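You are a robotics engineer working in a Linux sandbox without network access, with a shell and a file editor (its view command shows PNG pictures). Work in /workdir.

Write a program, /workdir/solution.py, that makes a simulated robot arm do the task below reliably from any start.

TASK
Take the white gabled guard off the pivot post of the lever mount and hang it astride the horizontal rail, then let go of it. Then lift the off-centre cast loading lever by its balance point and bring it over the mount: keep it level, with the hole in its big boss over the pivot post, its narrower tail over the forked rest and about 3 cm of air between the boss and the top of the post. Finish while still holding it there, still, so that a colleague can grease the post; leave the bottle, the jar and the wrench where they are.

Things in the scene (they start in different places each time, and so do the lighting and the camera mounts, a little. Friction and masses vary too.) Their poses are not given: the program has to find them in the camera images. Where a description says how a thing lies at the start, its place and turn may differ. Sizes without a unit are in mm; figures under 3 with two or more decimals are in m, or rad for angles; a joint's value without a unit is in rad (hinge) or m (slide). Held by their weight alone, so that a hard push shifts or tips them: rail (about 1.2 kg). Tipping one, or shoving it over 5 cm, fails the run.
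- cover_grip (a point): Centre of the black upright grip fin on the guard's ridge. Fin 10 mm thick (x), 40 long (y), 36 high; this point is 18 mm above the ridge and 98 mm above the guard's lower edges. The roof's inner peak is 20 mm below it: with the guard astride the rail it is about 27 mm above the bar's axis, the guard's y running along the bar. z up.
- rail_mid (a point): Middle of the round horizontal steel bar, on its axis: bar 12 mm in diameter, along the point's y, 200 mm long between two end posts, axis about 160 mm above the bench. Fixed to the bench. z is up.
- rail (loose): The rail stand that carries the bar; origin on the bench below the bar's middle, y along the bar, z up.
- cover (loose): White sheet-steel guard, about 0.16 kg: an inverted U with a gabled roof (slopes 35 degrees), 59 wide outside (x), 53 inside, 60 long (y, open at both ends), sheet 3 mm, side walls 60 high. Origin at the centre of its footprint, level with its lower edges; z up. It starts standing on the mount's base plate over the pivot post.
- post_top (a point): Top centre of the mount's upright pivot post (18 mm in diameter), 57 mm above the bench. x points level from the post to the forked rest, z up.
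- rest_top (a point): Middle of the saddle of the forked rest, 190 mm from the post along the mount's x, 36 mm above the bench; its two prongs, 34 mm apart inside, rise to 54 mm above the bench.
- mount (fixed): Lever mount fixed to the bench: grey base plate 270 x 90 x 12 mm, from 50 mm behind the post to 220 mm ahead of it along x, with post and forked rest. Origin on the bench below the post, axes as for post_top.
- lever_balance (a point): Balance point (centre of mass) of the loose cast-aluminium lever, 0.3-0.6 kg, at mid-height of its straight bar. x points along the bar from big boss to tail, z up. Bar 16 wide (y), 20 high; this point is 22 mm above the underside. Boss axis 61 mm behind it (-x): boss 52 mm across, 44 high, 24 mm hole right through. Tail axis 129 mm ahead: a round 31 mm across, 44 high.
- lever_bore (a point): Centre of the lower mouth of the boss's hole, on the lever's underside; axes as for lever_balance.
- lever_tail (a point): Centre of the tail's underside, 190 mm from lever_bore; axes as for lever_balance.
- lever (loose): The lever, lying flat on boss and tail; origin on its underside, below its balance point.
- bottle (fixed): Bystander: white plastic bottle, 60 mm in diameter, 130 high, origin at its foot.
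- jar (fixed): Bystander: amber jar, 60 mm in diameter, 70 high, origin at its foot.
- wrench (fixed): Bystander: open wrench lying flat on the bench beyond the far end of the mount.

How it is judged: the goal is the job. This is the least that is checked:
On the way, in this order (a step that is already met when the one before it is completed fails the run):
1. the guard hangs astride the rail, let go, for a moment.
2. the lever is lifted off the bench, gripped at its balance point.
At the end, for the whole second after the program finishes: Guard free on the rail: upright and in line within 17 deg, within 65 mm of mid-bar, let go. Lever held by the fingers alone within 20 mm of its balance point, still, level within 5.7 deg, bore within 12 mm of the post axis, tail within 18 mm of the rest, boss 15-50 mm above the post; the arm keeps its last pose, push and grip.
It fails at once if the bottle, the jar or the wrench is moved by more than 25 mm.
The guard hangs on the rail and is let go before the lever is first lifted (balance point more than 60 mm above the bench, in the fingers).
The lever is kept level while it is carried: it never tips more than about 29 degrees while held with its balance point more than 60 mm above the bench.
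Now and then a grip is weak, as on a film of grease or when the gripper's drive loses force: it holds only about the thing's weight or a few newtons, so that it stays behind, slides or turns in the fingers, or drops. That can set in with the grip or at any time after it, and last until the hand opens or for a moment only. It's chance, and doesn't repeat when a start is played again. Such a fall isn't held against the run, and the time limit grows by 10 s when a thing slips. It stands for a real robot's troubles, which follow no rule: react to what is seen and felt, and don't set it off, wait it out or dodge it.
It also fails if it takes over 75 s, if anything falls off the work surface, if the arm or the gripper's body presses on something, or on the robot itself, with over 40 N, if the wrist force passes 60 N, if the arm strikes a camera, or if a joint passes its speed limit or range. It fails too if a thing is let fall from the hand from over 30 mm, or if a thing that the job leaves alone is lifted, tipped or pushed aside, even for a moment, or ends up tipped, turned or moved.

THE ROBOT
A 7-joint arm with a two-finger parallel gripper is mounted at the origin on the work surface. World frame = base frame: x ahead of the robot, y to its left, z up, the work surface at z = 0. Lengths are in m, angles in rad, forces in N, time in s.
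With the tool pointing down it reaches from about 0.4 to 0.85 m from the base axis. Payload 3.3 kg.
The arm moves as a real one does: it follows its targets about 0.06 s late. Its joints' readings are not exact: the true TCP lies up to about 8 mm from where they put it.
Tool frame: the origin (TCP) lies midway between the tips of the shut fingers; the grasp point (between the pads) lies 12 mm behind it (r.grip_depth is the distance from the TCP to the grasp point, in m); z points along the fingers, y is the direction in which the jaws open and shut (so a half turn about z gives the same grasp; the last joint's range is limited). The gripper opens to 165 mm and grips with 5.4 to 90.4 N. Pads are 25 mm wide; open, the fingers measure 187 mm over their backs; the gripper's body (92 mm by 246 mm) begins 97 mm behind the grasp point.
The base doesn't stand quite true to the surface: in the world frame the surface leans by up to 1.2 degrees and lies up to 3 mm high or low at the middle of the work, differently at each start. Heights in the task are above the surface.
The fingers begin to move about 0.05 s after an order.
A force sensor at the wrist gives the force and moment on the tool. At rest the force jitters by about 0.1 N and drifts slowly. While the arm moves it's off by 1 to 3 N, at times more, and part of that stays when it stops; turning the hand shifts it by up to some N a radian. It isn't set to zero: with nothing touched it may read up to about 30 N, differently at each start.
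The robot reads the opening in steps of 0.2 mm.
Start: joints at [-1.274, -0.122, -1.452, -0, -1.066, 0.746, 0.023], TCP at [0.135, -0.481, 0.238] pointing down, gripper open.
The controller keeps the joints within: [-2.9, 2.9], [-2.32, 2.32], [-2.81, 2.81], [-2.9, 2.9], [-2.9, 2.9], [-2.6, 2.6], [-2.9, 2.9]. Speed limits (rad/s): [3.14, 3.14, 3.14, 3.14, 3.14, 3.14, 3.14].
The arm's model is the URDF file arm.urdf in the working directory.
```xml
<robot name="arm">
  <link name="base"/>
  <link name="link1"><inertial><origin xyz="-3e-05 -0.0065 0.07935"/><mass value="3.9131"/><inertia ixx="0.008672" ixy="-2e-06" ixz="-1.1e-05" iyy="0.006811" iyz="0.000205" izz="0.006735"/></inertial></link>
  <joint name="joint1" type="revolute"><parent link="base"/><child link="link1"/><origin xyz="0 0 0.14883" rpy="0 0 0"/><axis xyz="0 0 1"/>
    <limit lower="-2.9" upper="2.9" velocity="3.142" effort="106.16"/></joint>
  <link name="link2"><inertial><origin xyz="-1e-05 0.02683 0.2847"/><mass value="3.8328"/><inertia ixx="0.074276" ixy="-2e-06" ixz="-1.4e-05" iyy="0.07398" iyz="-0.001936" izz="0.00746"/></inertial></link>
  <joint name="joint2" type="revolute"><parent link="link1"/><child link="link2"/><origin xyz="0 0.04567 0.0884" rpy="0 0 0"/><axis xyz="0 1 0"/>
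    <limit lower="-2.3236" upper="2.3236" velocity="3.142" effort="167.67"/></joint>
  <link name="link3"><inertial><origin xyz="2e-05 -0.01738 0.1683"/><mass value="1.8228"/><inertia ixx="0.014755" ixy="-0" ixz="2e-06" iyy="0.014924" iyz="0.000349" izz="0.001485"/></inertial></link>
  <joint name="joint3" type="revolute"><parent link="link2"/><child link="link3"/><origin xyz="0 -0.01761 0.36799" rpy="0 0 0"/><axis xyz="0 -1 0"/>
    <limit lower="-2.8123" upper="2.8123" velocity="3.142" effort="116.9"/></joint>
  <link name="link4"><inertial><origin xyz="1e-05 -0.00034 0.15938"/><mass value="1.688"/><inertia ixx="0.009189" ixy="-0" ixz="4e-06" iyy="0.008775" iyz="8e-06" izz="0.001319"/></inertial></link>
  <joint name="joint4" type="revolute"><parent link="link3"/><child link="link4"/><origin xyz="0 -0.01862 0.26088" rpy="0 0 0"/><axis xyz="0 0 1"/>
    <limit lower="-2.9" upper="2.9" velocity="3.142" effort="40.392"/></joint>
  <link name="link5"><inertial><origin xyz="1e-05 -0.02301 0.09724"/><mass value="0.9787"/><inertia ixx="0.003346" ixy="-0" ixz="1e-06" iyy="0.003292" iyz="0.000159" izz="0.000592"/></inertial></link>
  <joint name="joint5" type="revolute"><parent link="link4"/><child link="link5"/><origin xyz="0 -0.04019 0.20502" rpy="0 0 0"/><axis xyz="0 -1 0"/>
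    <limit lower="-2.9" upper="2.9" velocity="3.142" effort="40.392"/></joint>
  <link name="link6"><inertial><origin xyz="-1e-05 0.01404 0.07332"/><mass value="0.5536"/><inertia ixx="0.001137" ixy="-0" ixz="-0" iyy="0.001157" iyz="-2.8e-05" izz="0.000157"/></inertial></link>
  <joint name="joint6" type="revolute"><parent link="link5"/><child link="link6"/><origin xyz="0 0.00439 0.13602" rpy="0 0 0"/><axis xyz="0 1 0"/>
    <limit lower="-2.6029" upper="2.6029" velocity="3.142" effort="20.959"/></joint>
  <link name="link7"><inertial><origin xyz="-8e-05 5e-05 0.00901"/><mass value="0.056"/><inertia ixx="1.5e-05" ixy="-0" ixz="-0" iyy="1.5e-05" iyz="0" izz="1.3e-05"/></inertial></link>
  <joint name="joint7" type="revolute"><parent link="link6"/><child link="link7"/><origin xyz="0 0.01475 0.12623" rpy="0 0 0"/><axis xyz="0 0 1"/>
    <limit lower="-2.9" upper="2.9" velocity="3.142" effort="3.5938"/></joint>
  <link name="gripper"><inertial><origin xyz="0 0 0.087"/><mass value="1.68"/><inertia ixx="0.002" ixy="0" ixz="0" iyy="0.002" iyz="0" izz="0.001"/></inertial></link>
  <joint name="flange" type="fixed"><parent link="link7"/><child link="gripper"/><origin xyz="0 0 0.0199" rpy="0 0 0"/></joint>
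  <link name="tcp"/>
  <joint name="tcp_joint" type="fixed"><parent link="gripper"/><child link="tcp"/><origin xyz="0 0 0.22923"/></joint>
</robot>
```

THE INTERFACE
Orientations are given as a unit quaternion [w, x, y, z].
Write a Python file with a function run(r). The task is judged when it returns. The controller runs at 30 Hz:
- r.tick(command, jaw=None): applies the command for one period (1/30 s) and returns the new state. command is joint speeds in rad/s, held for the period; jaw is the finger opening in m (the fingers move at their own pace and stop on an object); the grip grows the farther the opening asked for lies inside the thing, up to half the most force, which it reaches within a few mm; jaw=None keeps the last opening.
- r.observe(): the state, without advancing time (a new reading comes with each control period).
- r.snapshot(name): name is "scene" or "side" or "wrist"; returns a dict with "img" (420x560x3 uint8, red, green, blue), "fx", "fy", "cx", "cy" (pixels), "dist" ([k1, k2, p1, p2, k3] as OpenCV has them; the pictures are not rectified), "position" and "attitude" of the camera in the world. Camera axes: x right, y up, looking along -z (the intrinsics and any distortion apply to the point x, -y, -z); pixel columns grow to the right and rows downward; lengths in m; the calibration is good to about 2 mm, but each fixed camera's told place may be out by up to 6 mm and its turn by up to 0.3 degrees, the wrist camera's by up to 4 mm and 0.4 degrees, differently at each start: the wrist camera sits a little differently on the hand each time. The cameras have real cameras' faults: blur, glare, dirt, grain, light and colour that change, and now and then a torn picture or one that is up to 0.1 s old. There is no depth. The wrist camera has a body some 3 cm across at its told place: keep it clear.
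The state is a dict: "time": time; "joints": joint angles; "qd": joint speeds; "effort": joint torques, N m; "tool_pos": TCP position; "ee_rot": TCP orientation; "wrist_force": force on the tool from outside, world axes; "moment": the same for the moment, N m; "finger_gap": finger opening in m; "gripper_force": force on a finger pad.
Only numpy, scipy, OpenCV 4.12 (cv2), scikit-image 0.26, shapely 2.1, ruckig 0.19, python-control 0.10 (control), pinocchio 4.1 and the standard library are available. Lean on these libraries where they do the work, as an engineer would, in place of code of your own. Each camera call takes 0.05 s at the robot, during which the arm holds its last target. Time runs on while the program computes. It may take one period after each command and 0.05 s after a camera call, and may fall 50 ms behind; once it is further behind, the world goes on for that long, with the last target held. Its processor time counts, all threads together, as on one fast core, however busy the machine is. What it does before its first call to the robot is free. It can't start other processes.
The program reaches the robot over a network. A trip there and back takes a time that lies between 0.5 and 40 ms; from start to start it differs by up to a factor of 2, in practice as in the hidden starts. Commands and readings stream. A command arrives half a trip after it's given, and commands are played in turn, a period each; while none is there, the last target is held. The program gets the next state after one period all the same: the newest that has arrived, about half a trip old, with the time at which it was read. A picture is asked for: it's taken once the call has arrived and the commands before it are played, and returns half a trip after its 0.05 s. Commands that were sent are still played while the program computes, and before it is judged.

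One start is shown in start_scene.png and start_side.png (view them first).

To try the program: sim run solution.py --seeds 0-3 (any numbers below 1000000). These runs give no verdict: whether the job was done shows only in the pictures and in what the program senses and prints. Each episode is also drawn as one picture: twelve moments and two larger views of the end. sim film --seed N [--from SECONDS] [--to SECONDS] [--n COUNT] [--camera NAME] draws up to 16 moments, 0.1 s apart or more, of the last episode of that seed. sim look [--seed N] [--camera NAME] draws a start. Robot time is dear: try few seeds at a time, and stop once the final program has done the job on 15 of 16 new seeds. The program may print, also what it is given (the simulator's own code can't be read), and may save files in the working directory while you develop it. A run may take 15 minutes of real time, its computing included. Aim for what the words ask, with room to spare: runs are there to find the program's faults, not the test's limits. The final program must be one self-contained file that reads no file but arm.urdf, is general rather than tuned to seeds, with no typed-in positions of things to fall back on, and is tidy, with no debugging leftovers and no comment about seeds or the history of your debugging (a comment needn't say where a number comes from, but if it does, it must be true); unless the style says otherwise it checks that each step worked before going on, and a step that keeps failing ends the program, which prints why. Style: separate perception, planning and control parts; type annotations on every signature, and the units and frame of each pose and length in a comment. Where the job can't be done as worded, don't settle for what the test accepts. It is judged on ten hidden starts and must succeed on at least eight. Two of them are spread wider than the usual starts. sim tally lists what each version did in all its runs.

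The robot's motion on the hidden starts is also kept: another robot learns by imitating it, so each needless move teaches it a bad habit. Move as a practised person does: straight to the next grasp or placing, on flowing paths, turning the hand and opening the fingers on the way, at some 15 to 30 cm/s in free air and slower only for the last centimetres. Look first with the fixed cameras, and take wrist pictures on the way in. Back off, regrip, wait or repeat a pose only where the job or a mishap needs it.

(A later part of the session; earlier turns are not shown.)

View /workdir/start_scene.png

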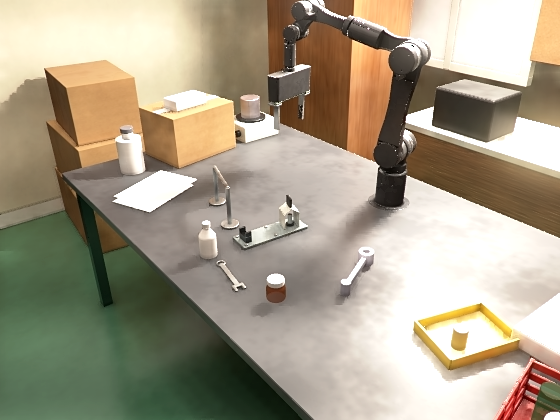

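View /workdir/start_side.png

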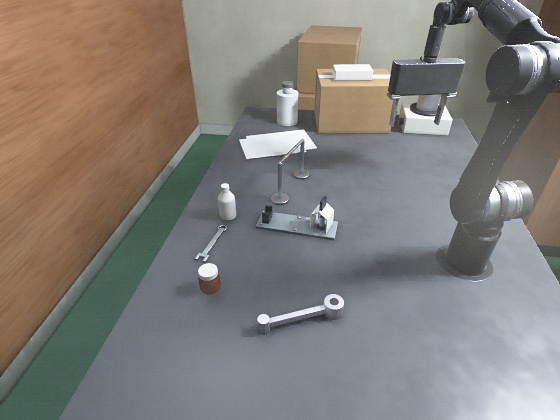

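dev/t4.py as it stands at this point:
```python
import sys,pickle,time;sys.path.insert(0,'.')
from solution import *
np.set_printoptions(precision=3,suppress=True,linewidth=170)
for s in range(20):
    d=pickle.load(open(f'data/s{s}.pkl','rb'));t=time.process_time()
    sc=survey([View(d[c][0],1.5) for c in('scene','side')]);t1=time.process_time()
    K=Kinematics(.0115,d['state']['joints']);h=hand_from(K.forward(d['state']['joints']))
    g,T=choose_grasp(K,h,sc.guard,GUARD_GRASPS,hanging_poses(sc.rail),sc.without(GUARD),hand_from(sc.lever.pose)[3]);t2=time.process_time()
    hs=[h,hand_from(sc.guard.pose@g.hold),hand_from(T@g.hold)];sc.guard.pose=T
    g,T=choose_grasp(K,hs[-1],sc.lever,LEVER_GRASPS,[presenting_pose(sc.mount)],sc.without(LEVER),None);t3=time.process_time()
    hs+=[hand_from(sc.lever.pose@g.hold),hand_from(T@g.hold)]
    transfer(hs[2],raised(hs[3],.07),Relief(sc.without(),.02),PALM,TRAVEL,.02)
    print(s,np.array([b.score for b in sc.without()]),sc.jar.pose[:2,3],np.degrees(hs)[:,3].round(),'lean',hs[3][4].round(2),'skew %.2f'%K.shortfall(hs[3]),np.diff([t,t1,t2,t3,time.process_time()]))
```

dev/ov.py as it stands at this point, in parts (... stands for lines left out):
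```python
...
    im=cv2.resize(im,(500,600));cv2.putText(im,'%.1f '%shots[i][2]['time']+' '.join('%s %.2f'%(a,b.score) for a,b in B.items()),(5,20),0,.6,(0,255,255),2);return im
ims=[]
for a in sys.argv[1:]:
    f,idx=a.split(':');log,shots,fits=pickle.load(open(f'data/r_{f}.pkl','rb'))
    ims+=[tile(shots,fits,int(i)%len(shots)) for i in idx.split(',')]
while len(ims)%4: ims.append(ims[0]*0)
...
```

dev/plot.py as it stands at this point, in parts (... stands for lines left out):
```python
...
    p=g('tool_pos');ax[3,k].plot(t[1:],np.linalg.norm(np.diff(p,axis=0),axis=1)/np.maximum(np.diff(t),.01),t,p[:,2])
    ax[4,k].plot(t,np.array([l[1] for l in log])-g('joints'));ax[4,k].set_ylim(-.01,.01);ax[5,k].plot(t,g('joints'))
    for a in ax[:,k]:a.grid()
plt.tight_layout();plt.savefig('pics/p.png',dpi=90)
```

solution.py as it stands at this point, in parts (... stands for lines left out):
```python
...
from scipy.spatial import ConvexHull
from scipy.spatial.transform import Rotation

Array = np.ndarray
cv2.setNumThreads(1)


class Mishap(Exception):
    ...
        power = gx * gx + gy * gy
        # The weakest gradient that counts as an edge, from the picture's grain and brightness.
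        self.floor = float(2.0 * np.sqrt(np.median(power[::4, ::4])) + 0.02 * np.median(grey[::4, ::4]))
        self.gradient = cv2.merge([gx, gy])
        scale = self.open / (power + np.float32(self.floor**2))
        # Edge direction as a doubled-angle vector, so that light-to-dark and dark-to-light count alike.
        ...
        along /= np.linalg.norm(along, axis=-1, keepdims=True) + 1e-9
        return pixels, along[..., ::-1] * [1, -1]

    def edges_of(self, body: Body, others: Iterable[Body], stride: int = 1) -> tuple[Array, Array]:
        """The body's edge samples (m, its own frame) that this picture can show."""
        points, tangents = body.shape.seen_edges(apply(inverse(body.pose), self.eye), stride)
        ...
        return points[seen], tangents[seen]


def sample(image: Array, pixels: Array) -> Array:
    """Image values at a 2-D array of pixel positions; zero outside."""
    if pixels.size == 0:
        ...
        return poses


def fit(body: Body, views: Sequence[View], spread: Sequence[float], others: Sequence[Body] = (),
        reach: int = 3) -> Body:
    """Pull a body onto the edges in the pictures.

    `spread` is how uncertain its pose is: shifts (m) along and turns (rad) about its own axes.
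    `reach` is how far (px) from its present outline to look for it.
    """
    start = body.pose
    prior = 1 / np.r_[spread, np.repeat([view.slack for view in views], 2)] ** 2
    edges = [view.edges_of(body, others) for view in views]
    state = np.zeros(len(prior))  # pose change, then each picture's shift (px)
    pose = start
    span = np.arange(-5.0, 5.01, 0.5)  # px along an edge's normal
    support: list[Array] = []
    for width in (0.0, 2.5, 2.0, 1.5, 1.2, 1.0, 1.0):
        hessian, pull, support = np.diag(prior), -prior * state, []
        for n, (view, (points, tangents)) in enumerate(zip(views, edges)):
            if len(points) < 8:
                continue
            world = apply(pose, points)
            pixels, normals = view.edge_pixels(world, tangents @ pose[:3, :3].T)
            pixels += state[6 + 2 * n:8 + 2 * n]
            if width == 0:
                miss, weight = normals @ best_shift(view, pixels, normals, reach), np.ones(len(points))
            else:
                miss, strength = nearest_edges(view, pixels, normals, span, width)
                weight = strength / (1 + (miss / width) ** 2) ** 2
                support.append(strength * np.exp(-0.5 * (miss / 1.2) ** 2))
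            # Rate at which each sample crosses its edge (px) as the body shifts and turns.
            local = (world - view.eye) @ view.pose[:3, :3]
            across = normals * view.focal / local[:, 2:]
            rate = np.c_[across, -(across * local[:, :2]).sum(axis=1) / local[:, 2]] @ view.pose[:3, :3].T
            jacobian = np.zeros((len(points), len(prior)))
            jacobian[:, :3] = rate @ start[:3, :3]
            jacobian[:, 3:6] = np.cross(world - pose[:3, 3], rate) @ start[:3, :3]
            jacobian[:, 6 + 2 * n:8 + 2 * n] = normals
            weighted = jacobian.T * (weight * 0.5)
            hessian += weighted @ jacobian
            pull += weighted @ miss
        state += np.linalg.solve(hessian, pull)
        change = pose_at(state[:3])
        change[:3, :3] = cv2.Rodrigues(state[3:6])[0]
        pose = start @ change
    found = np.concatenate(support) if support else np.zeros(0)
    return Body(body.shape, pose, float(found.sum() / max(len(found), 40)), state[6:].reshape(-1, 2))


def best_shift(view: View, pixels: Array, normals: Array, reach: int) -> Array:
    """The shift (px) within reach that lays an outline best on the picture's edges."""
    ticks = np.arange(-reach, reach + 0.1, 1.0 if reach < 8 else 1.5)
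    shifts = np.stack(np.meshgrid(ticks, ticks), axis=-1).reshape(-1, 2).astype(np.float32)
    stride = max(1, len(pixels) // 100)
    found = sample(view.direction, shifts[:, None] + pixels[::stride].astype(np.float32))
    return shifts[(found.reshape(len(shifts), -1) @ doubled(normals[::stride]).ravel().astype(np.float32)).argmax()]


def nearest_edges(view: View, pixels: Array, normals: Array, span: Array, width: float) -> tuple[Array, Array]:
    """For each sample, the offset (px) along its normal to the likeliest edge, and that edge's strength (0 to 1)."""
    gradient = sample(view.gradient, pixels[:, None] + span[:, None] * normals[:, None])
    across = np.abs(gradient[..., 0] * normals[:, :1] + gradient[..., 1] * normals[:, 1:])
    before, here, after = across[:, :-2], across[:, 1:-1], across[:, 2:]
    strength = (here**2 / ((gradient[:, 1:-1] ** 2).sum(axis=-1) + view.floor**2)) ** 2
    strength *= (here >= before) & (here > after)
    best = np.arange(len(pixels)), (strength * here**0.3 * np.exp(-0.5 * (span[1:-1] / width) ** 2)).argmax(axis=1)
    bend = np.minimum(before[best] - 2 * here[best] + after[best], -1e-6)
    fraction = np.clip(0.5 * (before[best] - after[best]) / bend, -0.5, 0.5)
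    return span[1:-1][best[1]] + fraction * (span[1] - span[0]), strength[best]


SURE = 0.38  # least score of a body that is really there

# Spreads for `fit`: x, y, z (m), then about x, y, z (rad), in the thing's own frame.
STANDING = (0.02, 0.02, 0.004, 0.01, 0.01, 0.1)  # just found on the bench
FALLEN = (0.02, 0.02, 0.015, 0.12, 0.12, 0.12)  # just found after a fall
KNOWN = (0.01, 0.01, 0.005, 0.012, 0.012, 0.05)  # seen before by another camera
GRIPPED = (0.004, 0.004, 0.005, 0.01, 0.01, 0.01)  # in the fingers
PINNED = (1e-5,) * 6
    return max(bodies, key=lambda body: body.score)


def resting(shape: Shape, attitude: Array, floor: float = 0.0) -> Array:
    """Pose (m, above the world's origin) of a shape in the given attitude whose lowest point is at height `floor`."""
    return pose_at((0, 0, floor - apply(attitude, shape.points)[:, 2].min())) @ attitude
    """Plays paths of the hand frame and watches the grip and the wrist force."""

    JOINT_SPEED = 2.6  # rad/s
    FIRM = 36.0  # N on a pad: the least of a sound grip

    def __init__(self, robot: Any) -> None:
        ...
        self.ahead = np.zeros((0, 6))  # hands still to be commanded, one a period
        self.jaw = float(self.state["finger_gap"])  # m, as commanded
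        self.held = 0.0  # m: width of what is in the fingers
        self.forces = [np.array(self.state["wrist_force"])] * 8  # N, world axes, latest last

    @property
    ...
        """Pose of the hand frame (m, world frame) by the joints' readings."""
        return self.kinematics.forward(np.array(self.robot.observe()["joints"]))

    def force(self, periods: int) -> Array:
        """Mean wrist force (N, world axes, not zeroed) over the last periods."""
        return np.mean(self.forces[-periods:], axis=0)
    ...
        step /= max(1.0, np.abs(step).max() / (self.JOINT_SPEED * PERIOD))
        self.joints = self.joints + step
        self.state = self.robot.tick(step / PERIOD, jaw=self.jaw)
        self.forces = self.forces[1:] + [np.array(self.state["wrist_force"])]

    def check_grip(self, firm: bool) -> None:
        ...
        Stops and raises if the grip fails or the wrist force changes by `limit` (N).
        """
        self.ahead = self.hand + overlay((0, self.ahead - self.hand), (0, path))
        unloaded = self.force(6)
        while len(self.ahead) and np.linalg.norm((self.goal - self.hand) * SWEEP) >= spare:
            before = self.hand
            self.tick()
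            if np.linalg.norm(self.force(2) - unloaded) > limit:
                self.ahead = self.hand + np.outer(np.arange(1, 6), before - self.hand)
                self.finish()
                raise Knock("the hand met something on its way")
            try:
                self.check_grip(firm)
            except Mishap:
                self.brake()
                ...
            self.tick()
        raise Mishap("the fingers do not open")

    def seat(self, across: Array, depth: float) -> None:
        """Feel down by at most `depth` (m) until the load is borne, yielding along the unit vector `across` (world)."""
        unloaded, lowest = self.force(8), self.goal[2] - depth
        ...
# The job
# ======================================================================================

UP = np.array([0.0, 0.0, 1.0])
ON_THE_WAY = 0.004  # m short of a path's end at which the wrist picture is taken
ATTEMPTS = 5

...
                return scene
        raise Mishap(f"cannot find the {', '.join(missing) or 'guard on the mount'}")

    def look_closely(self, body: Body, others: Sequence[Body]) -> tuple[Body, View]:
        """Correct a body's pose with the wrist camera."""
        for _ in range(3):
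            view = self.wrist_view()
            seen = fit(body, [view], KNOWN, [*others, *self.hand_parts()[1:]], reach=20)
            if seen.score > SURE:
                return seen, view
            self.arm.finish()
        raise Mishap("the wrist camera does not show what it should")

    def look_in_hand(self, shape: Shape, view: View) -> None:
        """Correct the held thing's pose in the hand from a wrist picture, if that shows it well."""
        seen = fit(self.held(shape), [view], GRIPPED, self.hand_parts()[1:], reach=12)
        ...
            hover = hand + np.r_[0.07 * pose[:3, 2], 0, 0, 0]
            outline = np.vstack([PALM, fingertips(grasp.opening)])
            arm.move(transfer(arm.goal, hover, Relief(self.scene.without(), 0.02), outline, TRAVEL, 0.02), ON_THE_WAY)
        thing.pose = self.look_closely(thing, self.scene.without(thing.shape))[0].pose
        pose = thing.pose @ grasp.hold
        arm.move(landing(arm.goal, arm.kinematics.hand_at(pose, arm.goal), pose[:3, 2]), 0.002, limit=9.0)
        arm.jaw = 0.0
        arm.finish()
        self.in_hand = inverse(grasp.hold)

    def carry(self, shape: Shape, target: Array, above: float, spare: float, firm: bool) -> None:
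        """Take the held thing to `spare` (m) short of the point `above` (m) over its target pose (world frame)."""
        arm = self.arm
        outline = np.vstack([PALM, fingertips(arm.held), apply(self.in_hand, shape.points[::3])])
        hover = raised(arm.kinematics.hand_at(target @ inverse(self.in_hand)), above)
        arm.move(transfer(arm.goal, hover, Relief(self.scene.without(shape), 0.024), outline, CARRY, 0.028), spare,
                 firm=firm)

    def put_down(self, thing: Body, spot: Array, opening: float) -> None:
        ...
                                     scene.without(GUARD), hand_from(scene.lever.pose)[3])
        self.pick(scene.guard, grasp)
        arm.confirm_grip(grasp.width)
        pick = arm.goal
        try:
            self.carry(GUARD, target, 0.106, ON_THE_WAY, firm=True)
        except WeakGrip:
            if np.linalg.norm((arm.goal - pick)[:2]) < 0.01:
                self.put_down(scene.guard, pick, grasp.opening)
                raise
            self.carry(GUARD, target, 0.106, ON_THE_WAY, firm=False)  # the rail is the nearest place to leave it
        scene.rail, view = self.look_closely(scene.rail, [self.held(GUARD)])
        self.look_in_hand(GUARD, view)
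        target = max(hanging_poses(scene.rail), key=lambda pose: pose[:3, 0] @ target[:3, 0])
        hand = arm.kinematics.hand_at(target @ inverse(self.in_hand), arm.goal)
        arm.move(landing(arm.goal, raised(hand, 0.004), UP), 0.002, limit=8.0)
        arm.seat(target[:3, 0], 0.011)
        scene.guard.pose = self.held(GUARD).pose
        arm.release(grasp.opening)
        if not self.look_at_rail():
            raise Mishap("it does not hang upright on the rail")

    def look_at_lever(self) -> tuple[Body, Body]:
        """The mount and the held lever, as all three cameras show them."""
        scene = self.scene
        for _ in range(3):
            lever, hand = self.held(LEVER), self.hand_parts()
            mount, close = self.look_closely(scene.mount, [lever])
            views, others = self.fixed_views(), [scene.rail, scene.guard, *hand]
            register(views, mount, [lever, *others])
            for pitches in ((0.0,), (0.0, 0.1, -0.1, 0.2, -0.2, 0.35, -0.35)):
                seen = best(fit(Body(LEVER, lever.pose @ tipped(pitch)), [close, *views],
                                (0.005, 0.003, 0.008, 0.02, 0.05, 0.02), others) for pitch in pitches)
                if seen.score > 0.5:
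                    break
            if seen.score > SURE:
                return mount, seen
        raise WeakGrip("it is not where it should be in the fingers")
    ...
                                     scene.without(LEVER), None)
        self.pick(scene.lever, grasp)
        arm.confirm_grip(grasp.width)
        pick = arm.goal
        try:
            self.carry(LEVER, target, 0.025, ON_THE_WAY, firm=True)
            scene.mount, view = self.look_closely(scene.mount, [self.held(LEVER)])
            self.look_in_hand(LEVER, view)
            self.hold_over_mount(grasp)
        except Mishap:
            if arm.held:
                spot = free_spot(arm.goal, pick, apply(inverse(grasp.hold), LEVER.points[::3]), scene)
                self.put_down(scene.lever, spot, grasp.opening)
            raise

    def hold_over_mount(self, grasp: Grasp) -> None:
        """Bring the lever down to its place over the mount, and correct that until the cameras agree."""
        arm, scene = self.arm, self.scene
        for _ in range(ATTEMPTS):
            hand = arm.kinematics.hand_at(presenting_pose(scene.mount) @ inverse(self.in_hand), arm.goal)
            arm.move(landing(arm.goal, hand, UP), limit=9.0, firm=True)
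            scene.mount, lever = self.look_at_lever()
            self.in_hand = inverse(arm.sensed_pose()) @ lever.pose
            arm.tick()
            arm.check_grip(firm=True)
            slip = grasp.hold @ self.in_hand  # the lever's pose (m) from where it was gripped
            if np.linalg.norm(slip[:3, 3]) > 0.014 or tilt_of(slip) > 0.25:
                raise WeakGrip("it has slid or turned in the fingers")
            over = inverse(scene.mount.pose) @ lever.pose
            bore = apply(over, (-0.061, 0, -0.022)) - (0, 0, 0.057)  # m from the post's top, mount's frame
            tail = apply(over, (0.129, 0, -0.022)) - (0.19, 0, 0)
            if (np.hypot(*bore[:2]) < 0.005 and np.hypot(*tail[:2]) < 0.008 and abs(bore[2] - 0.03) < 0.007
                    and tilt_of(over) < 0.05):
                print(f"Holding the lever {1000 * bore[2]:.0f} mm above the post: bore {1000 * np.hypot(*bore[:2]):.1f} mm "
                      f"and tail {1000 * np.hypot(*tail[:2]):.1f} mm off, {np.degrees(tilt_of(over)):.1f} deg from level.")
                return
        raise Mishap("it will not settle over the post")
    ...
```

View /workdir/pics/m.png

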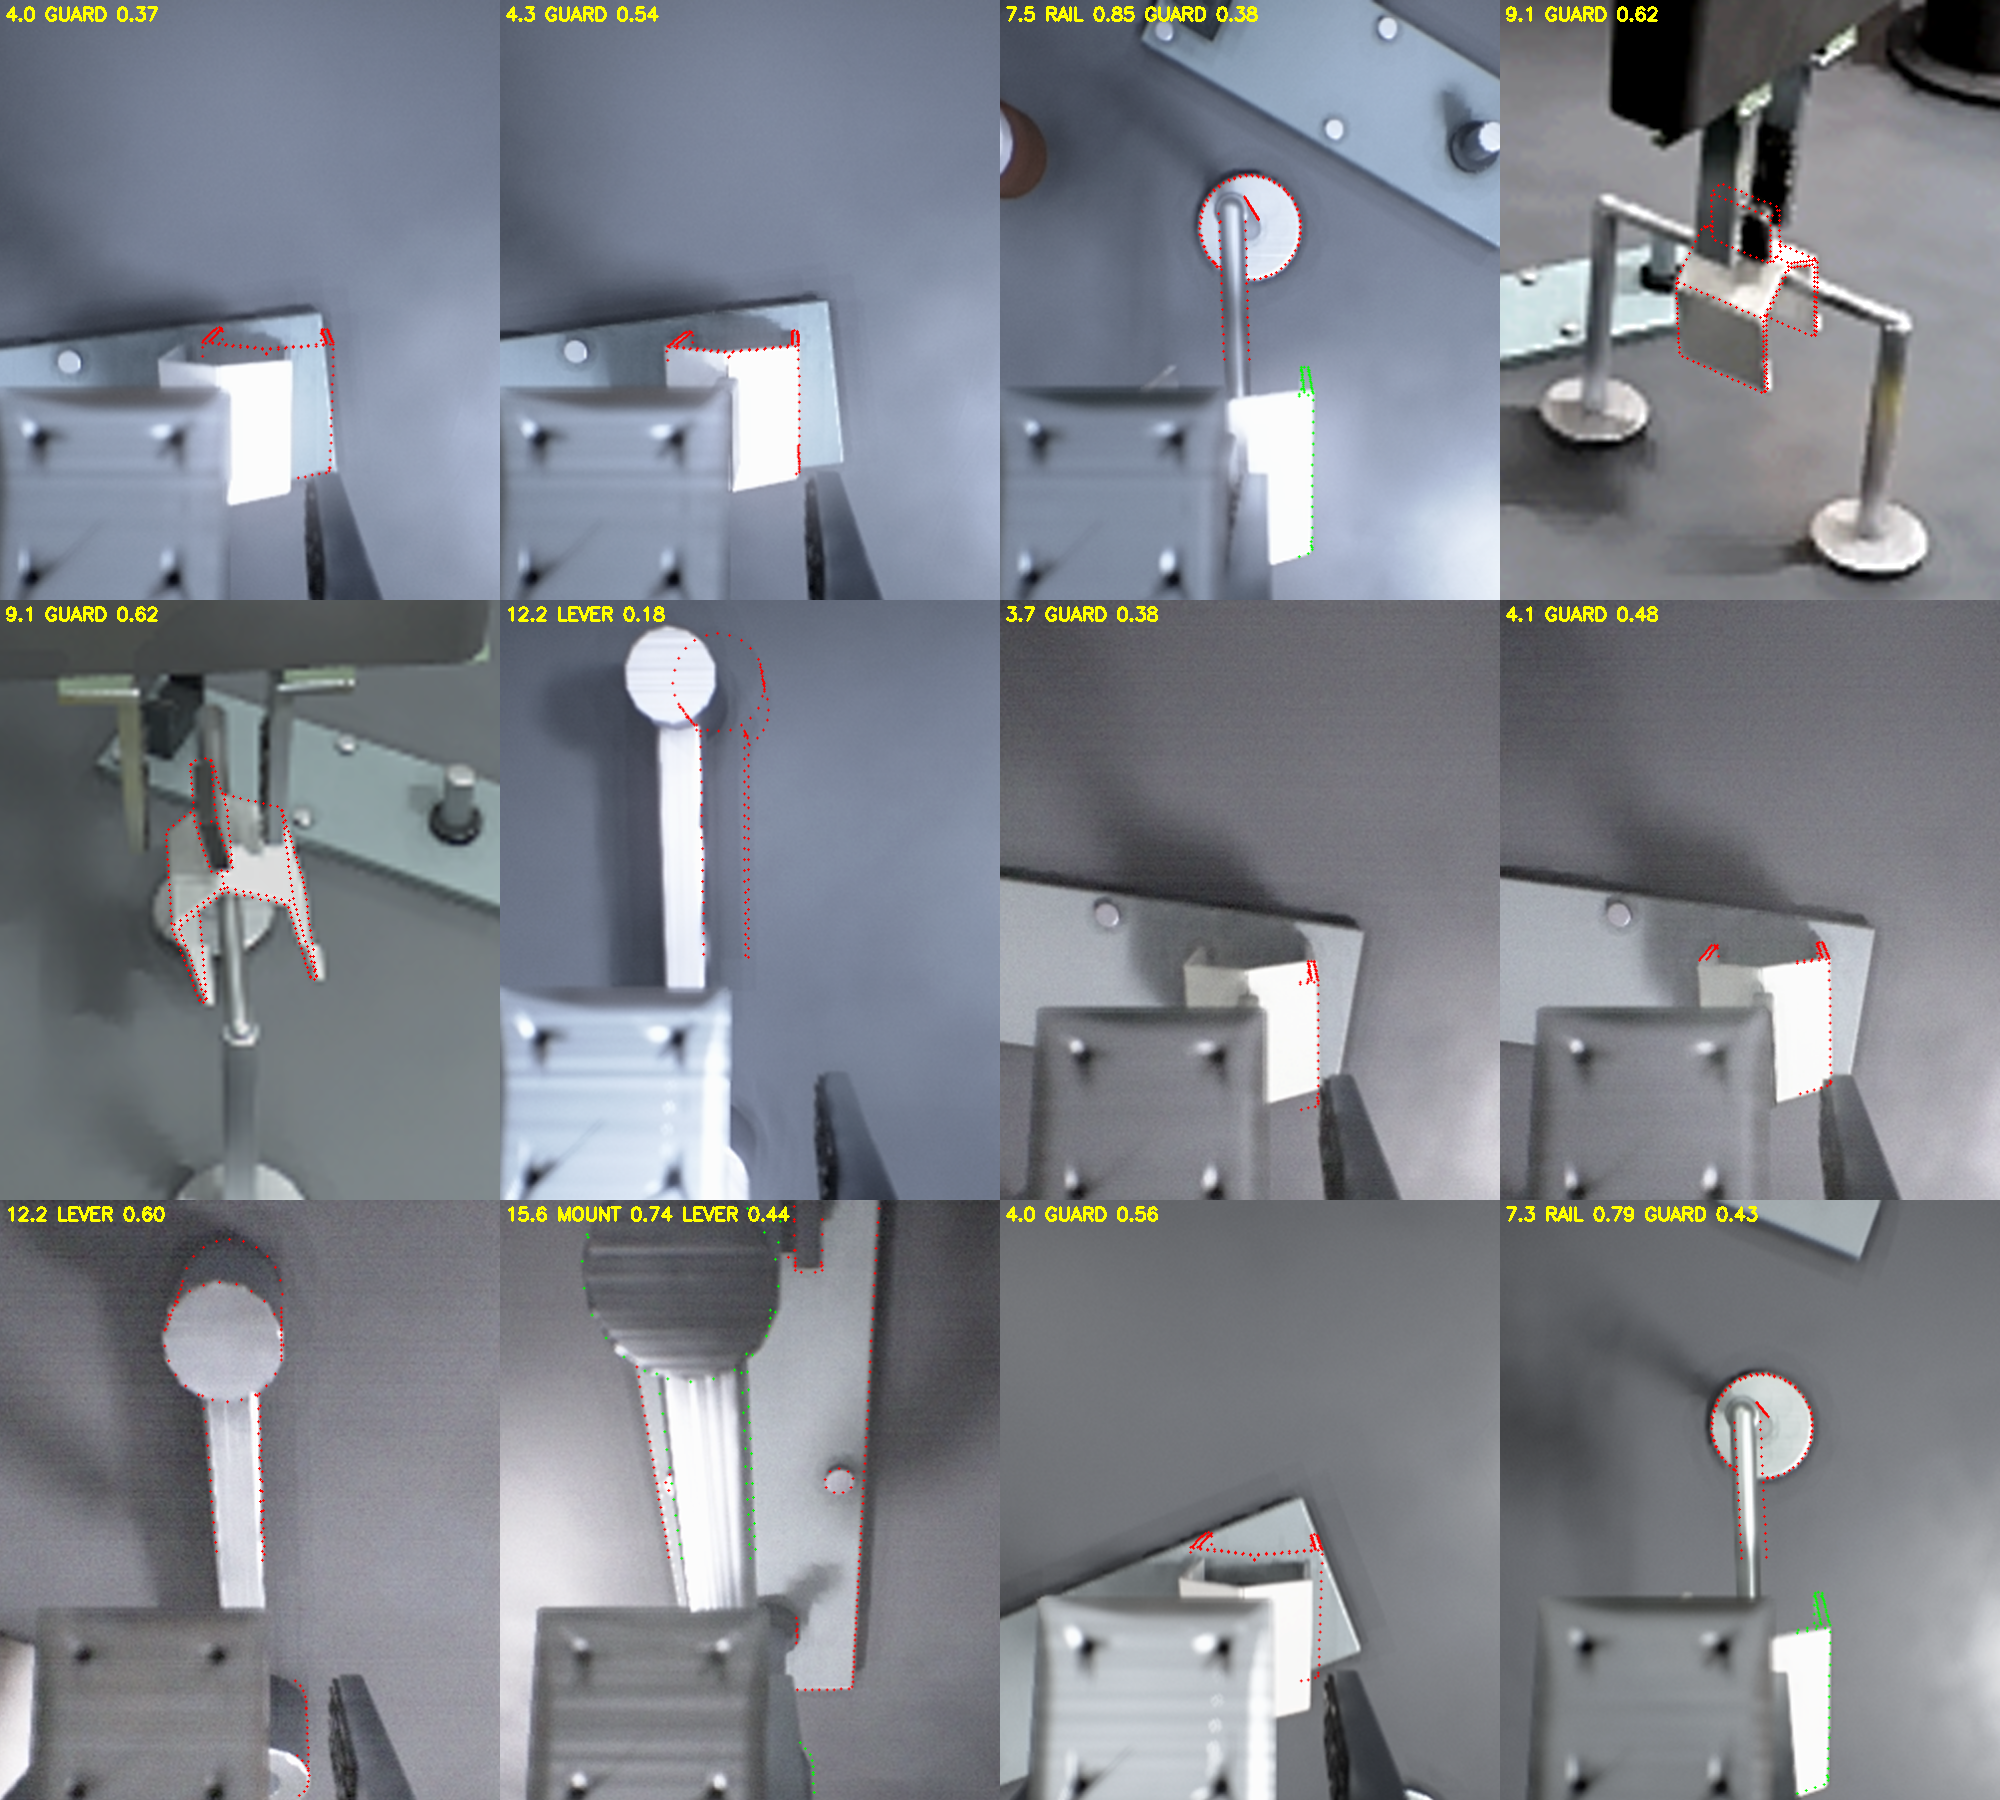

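```bash
cd /workdir; cat > dev/seat.py <<'E'
import sys,pickle,numpy as np,matplotlib;matplotlib.use('Agg');import matplotlib.pyplot as plt
from scipy.spatial.transform import Rotation as R
fs=sys.argv[1:]
fig,ax=plt.subplots(3,len(fs),figsize=(5*len(fs),10),squeeze=False,sharex='col')
for k,f in enumerate(fs):
    log=pickle.load(open(f'data/r_{f}.pkl','rb'))[0]
    j=np.array([l[2] for l in log]);i=np.where((j[:-1]==0)&(j[1:]>0))[0][0];log=log[i-40:i+8]
    g=lambda n:np.array([l[0][n] for l in log]);t=g('time');Rm=R.from_quat(g('ee_rot')[40],scalar_first=True).as_matrix()*[-1,1,-1]
    F=g('wrist_force')@Rm;M=g('moment')@Rm;p=g('tool_pos')@Rm
    ax[0,k].plot(t,F-F[:15].mean(0),'.-');ax[1,k].plot(t,M-M[:15].mean(0),'.-');ax[2,k].plot(t,(p-p[40])*1000,'.-');ax[2,k].set_ylim(-5,15)
    for a in ax[:,k]:a.grid();a.axvline(t[40],c='k')
plt.tight_layout();plt.savefig('pics/p.png',dpi=90)
E
python3 dev/seat.py 721055042 256244520 62380031 992978599
```

View /workdir/pics/p.png

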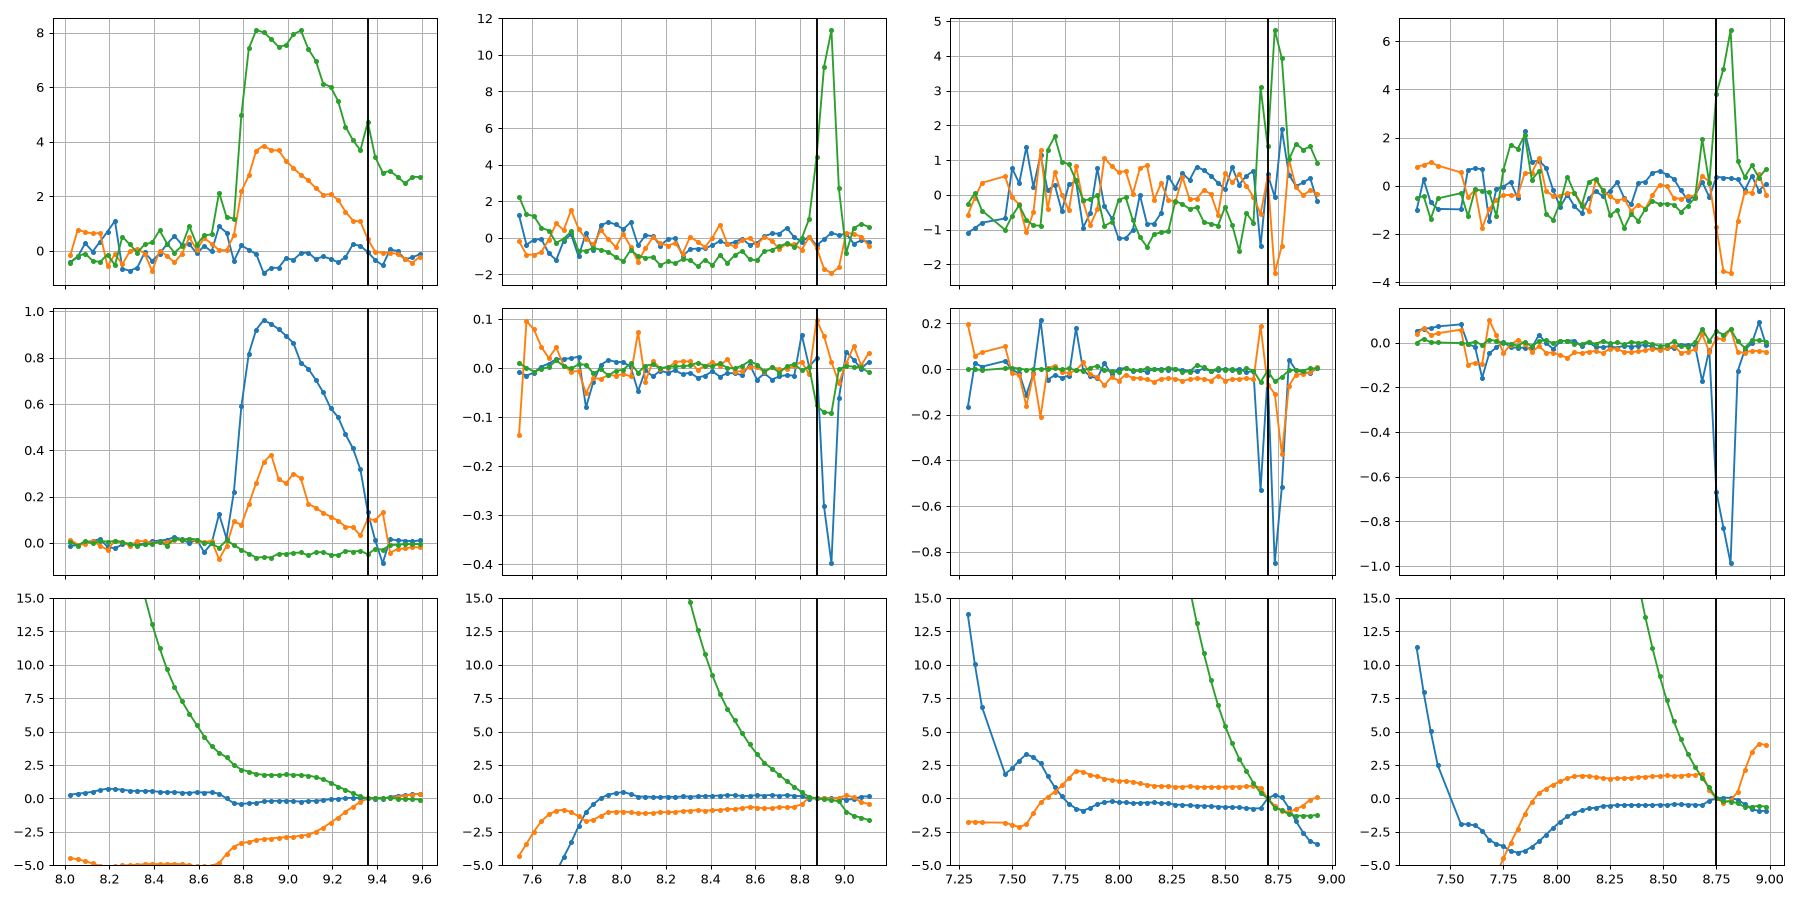

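```bash
cd /workdir; python3 - <<'E'
s=open('solution.py').read()
def rep(a,b):
    global s
    assert s.count(a)==1,(s.count(a),a); s=s.replace(a,b)
def span(a,b,new):
    global s
    i=s.index(a);j=s.index(b,i);s=s[:i]+new+s[j:]
rep("self.gradient = cv2.merge([gx, gy])","self.gradient = cv2.merge([gx * self.open, gy * self.open])")
span("    def edges_of(","def sample(",'''    def edges_of(self, body: Body, others: Iterable[Body]) -> tuple[Array, Array, Array]:
        """The body's unhidden edge samples (m, its own frame), their directions, and weights for foreshortening."""
        eye = apply(inverse(body.pose), self.eye)
        points, tangents = body.shape.seen_edges(eye)
        for other in others:
            into = inverse(other.pose)
            seen = ~other.shape.hides(apply(into @ body.pose, points), apply(into, self.eye))
            points, tangents = points[seen], tangents[seen]
        rays = points - eye
        return points, tangents, np.linalg.norm(np.cross(rays, tangents), axis=1) / np.linalg.norm(rays, axis=1)


''')
span("def fit(","def nearest_edges(",'''def fit(body: Body, views: Sequence[View], spread: Sequence[float], others: Sequence[Body] = (),
        reach: int = 3) -> Body:
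    """Pull a body onto the edges in the pictures; `others` may hide parts of it.

    `spread` is how uncertain its pose is: shifts (m) along and turns (rad) about its own axes.
    `reach` is how far (px) from its present outline to look for it.
    """
    edges = [view.edges_of(body, others) for view in views]
    guesses = [likely_shifts(view, body.pose, seen, reach) for view, seen in zip(views, edges)]
    return best(refine(body, views, spread, edges, shifts) for shifts in zip(*guesses))


def best(bodies: Iterable[Body]) -> Body:
    """The body that the pictures bear out best."""
    return max(bodies, key=lambda body: body.score)


def likely_shifts(view: View, pose: Array, edges: tuple[Array, Array, Array], reach: int) -> list[Array]:
    """The shifts (px) within reach that lay the edges of a body at a pose (m, world frame) best on the picture's."""
    wide = reach > 8
    points, tangents, weights = (column[::max(1, len(edges[0]) // 120)] for column in edges)
    pixels, normals = view.edge_pixels(apply(pose, points), tangents @ pose[:3, :3].T)
    ticks = np.arange(-reach, reach + 0.1, 2.0 if wide else 1.0)
    shifts = np.stack(np.meshgrid(ticks, ticks), axis=-1).reshape(-1, 2).astype(np.float32)
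    found = sample(view.direction, shifts[:, None] + pixels.astype(np.float32)).reshape(len(shifts), 2 * len(points))
    scores = found @ (doubled(normals) * weights[:, None]).ravel().astype(np.float32)
    peaks = []
    for _ in range(3 if wide else 1):
        peaks.append(shifts[scores.argmax()])
        scores[np.abs(shifts - peaks[-1]).max(axis=1) < 4.5] = -np.inf
    return peaks


def refine(body: Body, views: Sequence[View], spread: Sequence[float], edges: Sequence[tuple[Array, Array, Array]],
           shifts: Sequence[Array]) -> Body:
    """Gauss-Newton fit of a body's pose to the edges, starting from a shift (px) of its outline in each picture."""
    start = pose = body.pose
    prior = 1 / np.r_[spread, np.repeat([view.slack for view in views], 2)] ** 2
    state = np.zeros(len(prior))  # change of the pose, then each picture's shift (px)
    support = possible = 0.0
    for width in (0.0, 2.5, 2.0, 1.5, 1.2, 1.0, 1.0):  # px: how far off an edge is still followed
        hessian, pull, support, possible = np.diag(prior), -prior * state, 0.0, 0.0
        for n, (view, (points, tangents, weights)) in enumerate(zip(views, edges)):
            if len(points) < 8:
                continue
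            world = apply(pose, points)
            pixels, normals = view.edge_pixels(world, tangents @ pose[:3, :3].T)
            pixels += state[6 + 2 * n:8 + 2 * n]
            weights = weights * sample(view.open, pixels[None])[0]
            if width == 0:
                miss = normals @ shifts[n]
            else:
                miss, strength = nearest_edges(view, pixels, normals, width)
                possible += weights.sum()
                support += weights @ (strength * np.exp(-0.5 * (miss / 1.2) ** 2))
                weights = weights * strength / (1 + (miss / width) ** 2) ** 2
            # Rate at which each sample crosses its edge (px) as the body shifts and turns.
            local = (world - view.eye) @ view.pose[:3, :3]
            across = normals * view.focal / local[:, 2:]
            rate = np.c_[across, -(across * local[:, :2]).sum(axis=1) / local[:, 2]] @ view.pose[:3, :3].T
            jacobian = np.zeros((len(points), len(prior)))
            jacobian[:, :3] = rate @ start[:3, :3]
            jacobian[:, 3:6] = np.cross(world - pose[:3, 3], rate) @ start[:3, :3]
            jacobian[:, 6 + 2 * n:8 + 2 * n] = normals
            weighted = jacobian.T * (0.6 * weights)
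            hessian += weighted @ jacobian
            pull += weighted @ miss
        state += np.linalg.solve(hessian, pull)
        change = pose_at(state[:3])
        change[:3, :3] = cv2.Rodrigues(state[3:6])[0]
        pose = start @ change
    return Body(body.shape, pose, float(support / max(possible, 25.0)), state[6:].reshape(-1, 2))


''')
rep("normals: Array, span: Array, width","normals: Array, width")
rep('''    gradient = sample(view.gradient,''','''    span = np.arange(-5.0, 5.01, 0.5)  # px
    gradient = sample(view.gradient,''')
s=s.replace("    best = np.arange(len(pixels))","    peak = np.arange(len(pixels))").replace("[best]","[peak]").replace("[best[1]]","[peak[1]]")
i=s.rindex("def best(");j=s.index("def resting(");s=s[:i]+s[j:]
rep("*self.hand_parts()[1:]], reach=20)","*self.hand_parts()[1:]], reach=32)")
# seating
rep('''        self.forces = [np.array(self.state["wrist_force"])] * 8  # N, world axes, latest last''','''        self.loads = [np.r_[self.state["wrist_force"], self.state["moment"]]] * 8  # latest last''')
span("    def force(","    def tick(",'''    def load(self, periods: int) -> Array:
        """Mean wrist force (N) and moment (N m) over the last periods; world axes, not zeroed."""
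        return np.mean(self.loads[-periods:], axis=0)

''')
rep('''self.forces = self.forces[1:] + [np.array(self.state["wrist_force"])]''','''self.loads = self.loads[1:] + [np.r_[self.state["wrist_force"], self.state["moment"]]]''')
rep("unloaded = self.force(6)","unloaded = self.load(6)")
rep("np.linalg.norm(self.force(2) - unloaded) > limit","np.linalg.norm((self.load(2) - unloaded)[:3]) > limit")
span("    def seat(","\n\n# =====",'''    def seat(self, contact: Array, across: Array, depth: float, unloaded: Array) -> None:
        """Feel down by at most `depth` (m) until the held thing's load is borne with no push to either side.

        The hand yields along the level unit vector `across`. `contact` (m) is where the thing will touch, and
        `unloaded` the wrist's load in free air; all in the world frame.
        """
        reach = contact - apply(hand_pose(self.goal), (0, 0, self.SENSOR))
        lowest, calm = self.goal[2] - depth, 0
        for _ in range(60):
            push = self.load(2) - unloaded
            # The moment tells the sideways force with less noise than the force reading does.
            sideways = (reach @ across * push[2] - push[3:] @ np.cross(across, UP)) / reach[2]
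            calm = calm + 1 if push[2] > 2.5 and abs(sideways) < 0.6 else 0
            if calm == 4 or self.hand[2] < lowest:
                break
            step = across * np.clip(0.00025 * sideways, -0.0006, 0.0006)
            step[2] = -np.clip(0.00012 * (4.5 - push[2]), 0.0, 0.0005)
            self.ahead = self.hand + overlay((0, self.ahead - self.hand), (0, np.r_[step, 0, 0, 0][None]))
            self.tick()
            self.check_grip(firm=False)
        self.ahead = self.ahead[:0]
''')
rep('''    FIRM = 36.0''','''    SENSOR = 0.218  # m from the grasp point up to the wrist's force sensor
    FIRM = 36.0''')
rep("UP = np.array([0.0, 0.0, 1.0])\nON_THE","ON_THE")
rep("Array = np.ndarray\n","Array = np.ndarray\nUP = np.array([0.0, 0.0, 1.0])\n")
span("    def look_closely(","    def look_in_hand(",'''    def look_closely(self, body: Body, others: Sequence[Body], base: Body | None = None) -> tuple[Body, View]:
        """A body as the wrist camera sees it, and the picture. A `base` that it stands on helps to place it."""
        for _ in range(3):
            view, fingers = self.wrist_view(), self.hand_parts()[1:]
            guess, spread, reach = body, KNOWN, 32
            if base is not None:
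                seen = fit(base, [view], KNOWN, [body, *fingers], reach)
                if seen.score > SURE:
                    guess, spread, reach = Body(body.shape, seen.pose @ inverse(base.pose) @ body.pose), ON_BASE, 6
            seen = fit(guess, [view], spread, [*others, *fingers], reach)
            if seen.score > SURE:
                return seen, view
            self.arm.finish()
            base = None
        raise Mishap("the wrist camera does not show what it should")

''')
rep("GRIPPED = ","ON_BASE = (0.004, 0.004, 0.002, 0.008, 0.008, 0.05)  # the same, and standing on something just seen\nGRIPPED = ")
rep('''        thing.pose = self.look_closely(thing, self.scene.without(thing.shape))[0].pose
''','''        base = self.scene.mount if apart(thing.pose, self.scene.mount.pose) < 0.04 else None
        thing.pose = self.look_closely(thing, self.scene.without(thing.shape), base)[0].pose
''')
span("        pick = arm.goal\n        try:\n            self.carry(GUARD","    def look_at_lever",'''        pick = arm.goal
        try:
            try:
                self.carry(GUARD, target, 0.106, firm=True)
            except WeakGrip:
                if np.linalg.norm((arm.goal - pick)[:2]) < 0.01:
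                    raise
                self.carry(GUARD, target, 0.106, firm=False)  # by now the rail is the handiest place to leave it
            self.lower_onto_rail(target)
        except Mishap:
            if arm.held:
                self.put_down(scene.guard, pick, grasp.opening)
            raise
        scene.guard.pose = self.held(GUARD).pose
        arm.release(grasp.opening)
        if not self.look_at_rail():
            raise Mishap("it does not hang upright on the rail")

    def lower_onto_rail(self, planned: Array) -> None:
        """Look at the rail and lower the guard to about the planned pose (m, world frame), the bar in its peak."""
        arm, scene = self.arm, self.scene
        scene.rail, view = self.look_closely(scene.rail, [self.held(GUARD)])
        self.look_in_hand(GUARD, view)
        target = max(hanging_poses(scene.rail), key=lambda pose: pose[:3, 0] @ planned[:3, 0])
        hand = arm.kinematics.hand_at(target @ inverse(self.in_hand), arm.goal)
        try:
            arm.move(landing(arm.goal, raised(hand, 0.005), UP), 0.002, limit=7.0)
        except Knock:
            if arm.goal[2] > hand[2] + 0.035:  # too high for the bar to be under the roof
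                raise
        arm.seat(apply(target, (0, 0, 0.076)), target[:3, 0], arm.goal[2] - hand[2] + 0.009, arm.unloaded)

''')
rep("above: float, spare: float, firm: bool","above: float, firm: bool")
rep('''"""Take the held thing to `spare` (m) short of the point `above` (m) over its target pose (world frame)."""''','''"""Take the held thing nearly to the point `above` (m) over its target pose (m, world frame)."""''')
rep('''        arm.move(transfer(arm.goal, hover, Relief(self.scene.without(shape), 0.024), outline, CARRY, 0.028), spare,
                 firm=firm)''','''        relief = Relief(self.scene.without(shape), 0.024)
        arm.move(transfer(arm.goal, hover, relief, outline, CARRY, 0.028), ON_THE_WAY, firm=firm)''')
rep("0.025, ON_THE_WAY, firm=True","0.025, firm=True")
# running free-air load
rep("        unloaded = self.load(6)\n","        self.unloaded = self.load(8)\n")
rep("self.load(2) - unloaded)[:3]) > limit:","self.load(2) - self.unloaded)[:3]) > limit:")
rep('''                raise Knock("the hand met something on its way")
''','''                raise Knock("the hand met something on its way")
            self.unloaded += np.clip(self.loads[0] - self.unloaded, -0.5, 0.5) * 0.1
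''')
rep(", depth: float, unloaded: Array)",", depth: float)")
rep('''`contact` (m) is where the thing will touch, and
        `unloaded` the wrist's load in free air; all in the world frame.''','''`contact` (m) is where the thing will touch.
        Both are in the world frame.''')
rep("push = self.load(2) - unloaded","push = self.load(2) - self.unloaded")
rep(" + 0.009, arm.unloaded)"," + 0.009)")
rep("* 8  # latest last\n","* 8  # latest last\n        self.unloaded = self.load(8)  # the wrist's load in free air, followed slowly as it drifts\n")
open('solution.py','w').write(s)
v=open('dev/viz.py').read().replace("p,t=view","p,t,w=view");open('dev/viz.py','w').write(v)
E
cat > dev/t5.py <<'E'
import sys,pickle,time,glob;sys.path.insert(0,'.')
from solution import *
import solution as P
np.set_printoptions(precision=1,suppress=True,linewidth=170,floatmode='fixed')
rng=np.random.default_rng(0)
for f in sys.argv[1:]:
    log,shots,fits=pickle.load(open(f'data/r_{f}.pkl','rb'));done=set()
    for n,vs,a,b,sc,sp in fits:
        if sp!=KNOWN or len(vs)!=1 or n in done: continue
        done.add(n);i=vs[0][0];st=shots[i][2]
        K=Kinematics(.0115,st['joints']);H=K.forward(st['joints']);oth=hand_parts(H,st['finger_gap'])[1:]
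        oth+=[Body(getattr(P,x[0]),x[3]) for x in fits if x[1][0][0]==i and x[5]==GRIPPED]
        v=View(shots[i][1],.3,[WRIST_BLIND]);t=time.process_time();r0=fit(Body(getattr(P,n),a),[v],KNOWN,oth,32);t=time.process_time()-t
        E=[];S=[]
        for k in range(20):
            p=r0.pose@pose_at(rng.normal(size=3)*[.007,.007,.003],rng.normal()*.02)
            r=fit(Body(r0.shape,p),[v],KNOWN,oth,32);E.append((inverse(r0.pose)@r.pose)[:3,3]*1000);S.append(r.score)
        E=np.array(E);print(f,n,'%.2f min %.2f'%(r0.score,min(S)),(inverse(a)@r0.pose)[:3,3]*1000,'sd',E.std(0),'max',abs(E).max(0),'%.3f'%t)
E
OMP_NUM_THREADS=1 python3 dev/t5.py 721055042 256244520 62380031 992978599;  OMP_NUM_THREADS=1 python3 dev/t4.py
```

```text
721055042 GUARD 0.28 min 0.19 [-21.0 -10.3   0.2] sd [13.7  7.0  3.0] max [23.6 17.4  5.7] 0.016
721055042 RAIL 0.83 min 0.76 [ 1.2 -5.4  4.9] sd [1.9 0.1 0.8] max [4.1 0.2 1.9] 0.014
721055042 LEVER 0.67 min 0.61 [-3.6  9.7  0.7] sd [0.4 0.9 2.1] max [1.4 2.8 7.4] 0.016
721055042 MOUNT 0.78 min 0.30 [-3.8 -1.5  5.7] sd [0.3 2.2 0.6] max [1.1 7.9 2.4] 0.015
256244520 GUARD 0.44 min 0.42 [-0.8  7.5  0.2] sd [0.3 5.2 2.8] max [ 1.1 11.5  6.2] 0.015
256244520 RAIL 0.78 min 0.69 [ 1.1 -2.2  4.3] sd [4.1 0.1 1.3] max [6.8 0.2 3.0] 0.013
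256244520 LEVER 0.64 min 0.54 [ 2.9  8.3 -2.6] sd [0.2 1.1 0.7] max [0.7 2.6 1.4] 0.014
256244520 MOUNT 0.72 min 0.51 [ 4.6 -3.9  3.1] sd [0.3 0.2 2.4] max [ 1.2  0.9 11.3] 0.015
62380031 GUARD 0.67 min 0.26 [-7.3 -3.8  3.7] sd [10.1  8.3  2.9] max [23.8 23.8  6.4] 0.014
62380031 RAIL 0.85 min 0.74 [-0.5  1.1  0.9] sd [0.8 0.0 0.8] max [2.5 0.1 1.8] 0.012
62380031 LEVER 0.62 min 0.47 [-0.6 -4.6  5.3] sd [1.1 0.2 1.1] max [4.9 0.6 4.5] 0.015
62380031 MOUNT 0.72 min 0.38 [-9.9 -6.8  4.5] sd [3.0 0.5 4.2] max [ 9.3  1.9 18.1] 0.018
992978599 GUARD 0.32 min 0.30 [ 7.7  8.2 -0.3] sd [0.7 5.3 2.6] max [ 1.6 18.5  8.8] 0.014
992978599 RAIL 0.82 min 0.73 [ 5.1 -1.8  5.5] sd [1.4 0.1 1.0] max [4.4 0.3 4.2] 0.016
992978599 LEVER 0.66 min 0.66 [ 7.5 21.0 -3.7] sd [0.2 0.2 0.9] max [0.7 0.5 3.0] 0.014
0 [0.555 0.577 0.5   0.644 0.625 0.686] [0.763 0.2  ] [-74.  85.  67. 124. -15.] lean -0.01 skew 0.00 [0.755 0.006 0.003 0.004]
1 [0.532 0.682 0.652 0.563 0.639 0.7  ] [0.777 0.168] [ -74.  -81.  -88. -160.   16.] lean -0.01 skew 0.00 [0.665 0.005 0.003 0.004]
2 [0.553 0.601 0.566 0.728 0.674 0.779] [0.747 0.172] [ -74. -125. -106.    2.  -13.] lean -0.01 skew 0.00 [0.644 0.005 0.003 0.004]
3 [0.542 0.607 0.578 0.685 0.63  0.73 ] [0.736 0.182] [-74.  76.  91. 134.   1.] lean 0.0 skew 0.00 [0.731 0.007 0.004 0.004]
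4 [0.546 0.548 0.663 0.563 0.59  0.686] [0.76  0.203] [ -74. -118.  -91. -115.  -13.] lean -0.0 skew 0.00 [0.735 0.006 0.003 0.005]
5 [0.5   0.522 0.525 0.588 0.617 0.671] [0.77  0.184] [ -74. -119. -102.  -56.   -7.] lean 0.01 skew 0.00 [0.798 0.006 0.003 0.004]
6 [0.573 0.623 0.705 0.66  0.511 0.731] [0.776 0.159] [ -74. -101.  -74.    1.   -4.] lean 0.0 skew 0.00 [0.709 0.006 0.003 0.004]
7 [0.523 0.645 0.76  0.599 0.594 0.745] [0.731 0.16 ] [-74.  98.  80. 137.  -9.] lean -0.01 skew 0.07 [0.732 0.006 0.003 0.004]
8 [0.594 0.642 0.668 0.764 0.58  0.739] [0.743 0.159] [ -74.  -88. -101.  -67.    9.] lean -0.0 skew 0.00 [0.71  0.007 0.004 0.005]
9 [0.493 0.618 0.538 0.644 0.621 0.746] [0.717 0.179] [ -74.  -64. -109. -110.    9.] lean -0.0 skew 0.00 [0.764 0.006 0.003 0.004]
10 [0.566 0.65  0.728 0.619 0.62  0.705] [0.782 0.191] [ -74.  -85.  -97. -105.  -10.] lean 0.0 skew 0.00 [0.688 0.005 0.003 0.004]
11 [0.578 0.63  0.721 0.512 0.653 0.739] [0.786 0.168] [ -74. -121.  -89.  -53.  -15.] lean -0.0 skew 0.00 [0.681 0.006 0.003 0.005]
12 [0.521 0.67  0.652 0.567 0.713 0.72 ] [0.785 0.211] [-74.  60.  92.  90.  -9.] lean 0.01 skew 0.00 [0.68  0.006 0.003 0.005]
13 [0.566 0.615 0.712 0.588 0.689 0.776] [0.788 0.222] [ -74. -120.  -76.  -25.  173.] lean 0.33 skew 0.00 [0.749 0.006 0.018 0.005]
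14 [0.473 0.555 0.69  0.579 0.58  0.678] [0.787 0.169] [ -74.  -71. -110. -103.   11.] lean 0.5 skew 0.00 [0.682 0.006 0.007 0.004]
15 [0.575 0.601 0.679 0.558 0.681 0.772] [0.741 0.198] [ -74. -111.  -74. -153.  -15.] lean 0.01 skew 0.00 [0.709 0.006 0.003 0.004]
16 [0.493 0.598 0.663 0.493 0.636 0.676] [0.772 0.188] [ -74.  -81.  -80. -169.   -6.] lean -0.0 skew 0.00 [0.739 0.006 0.003 0.004]
17 [0.573 0.58  0.645 0.55  0.546 0.706] [0.751 0.191] [-74. -87. -85.  -6.  -4.] lean 0.0 skew 0.00 [0.725 0.006 0.003 0.004]
18 [0.526 0.598 0.708 0.545 0.648 0.718] [0.76  0.187] [ -74. -100.  -79.   45.  -14.] lean -0.01 skew 0.00 [0.675 0.006 0.003 0.004]
19 [0.581 0.597 0.759 0.606 0.694 0.742] [0.744 0.146] [ -74. -102.  -93. -125.  -14.] lean 0.01 skew 0.00 [0.692 0.006 0.003 0.004]
```

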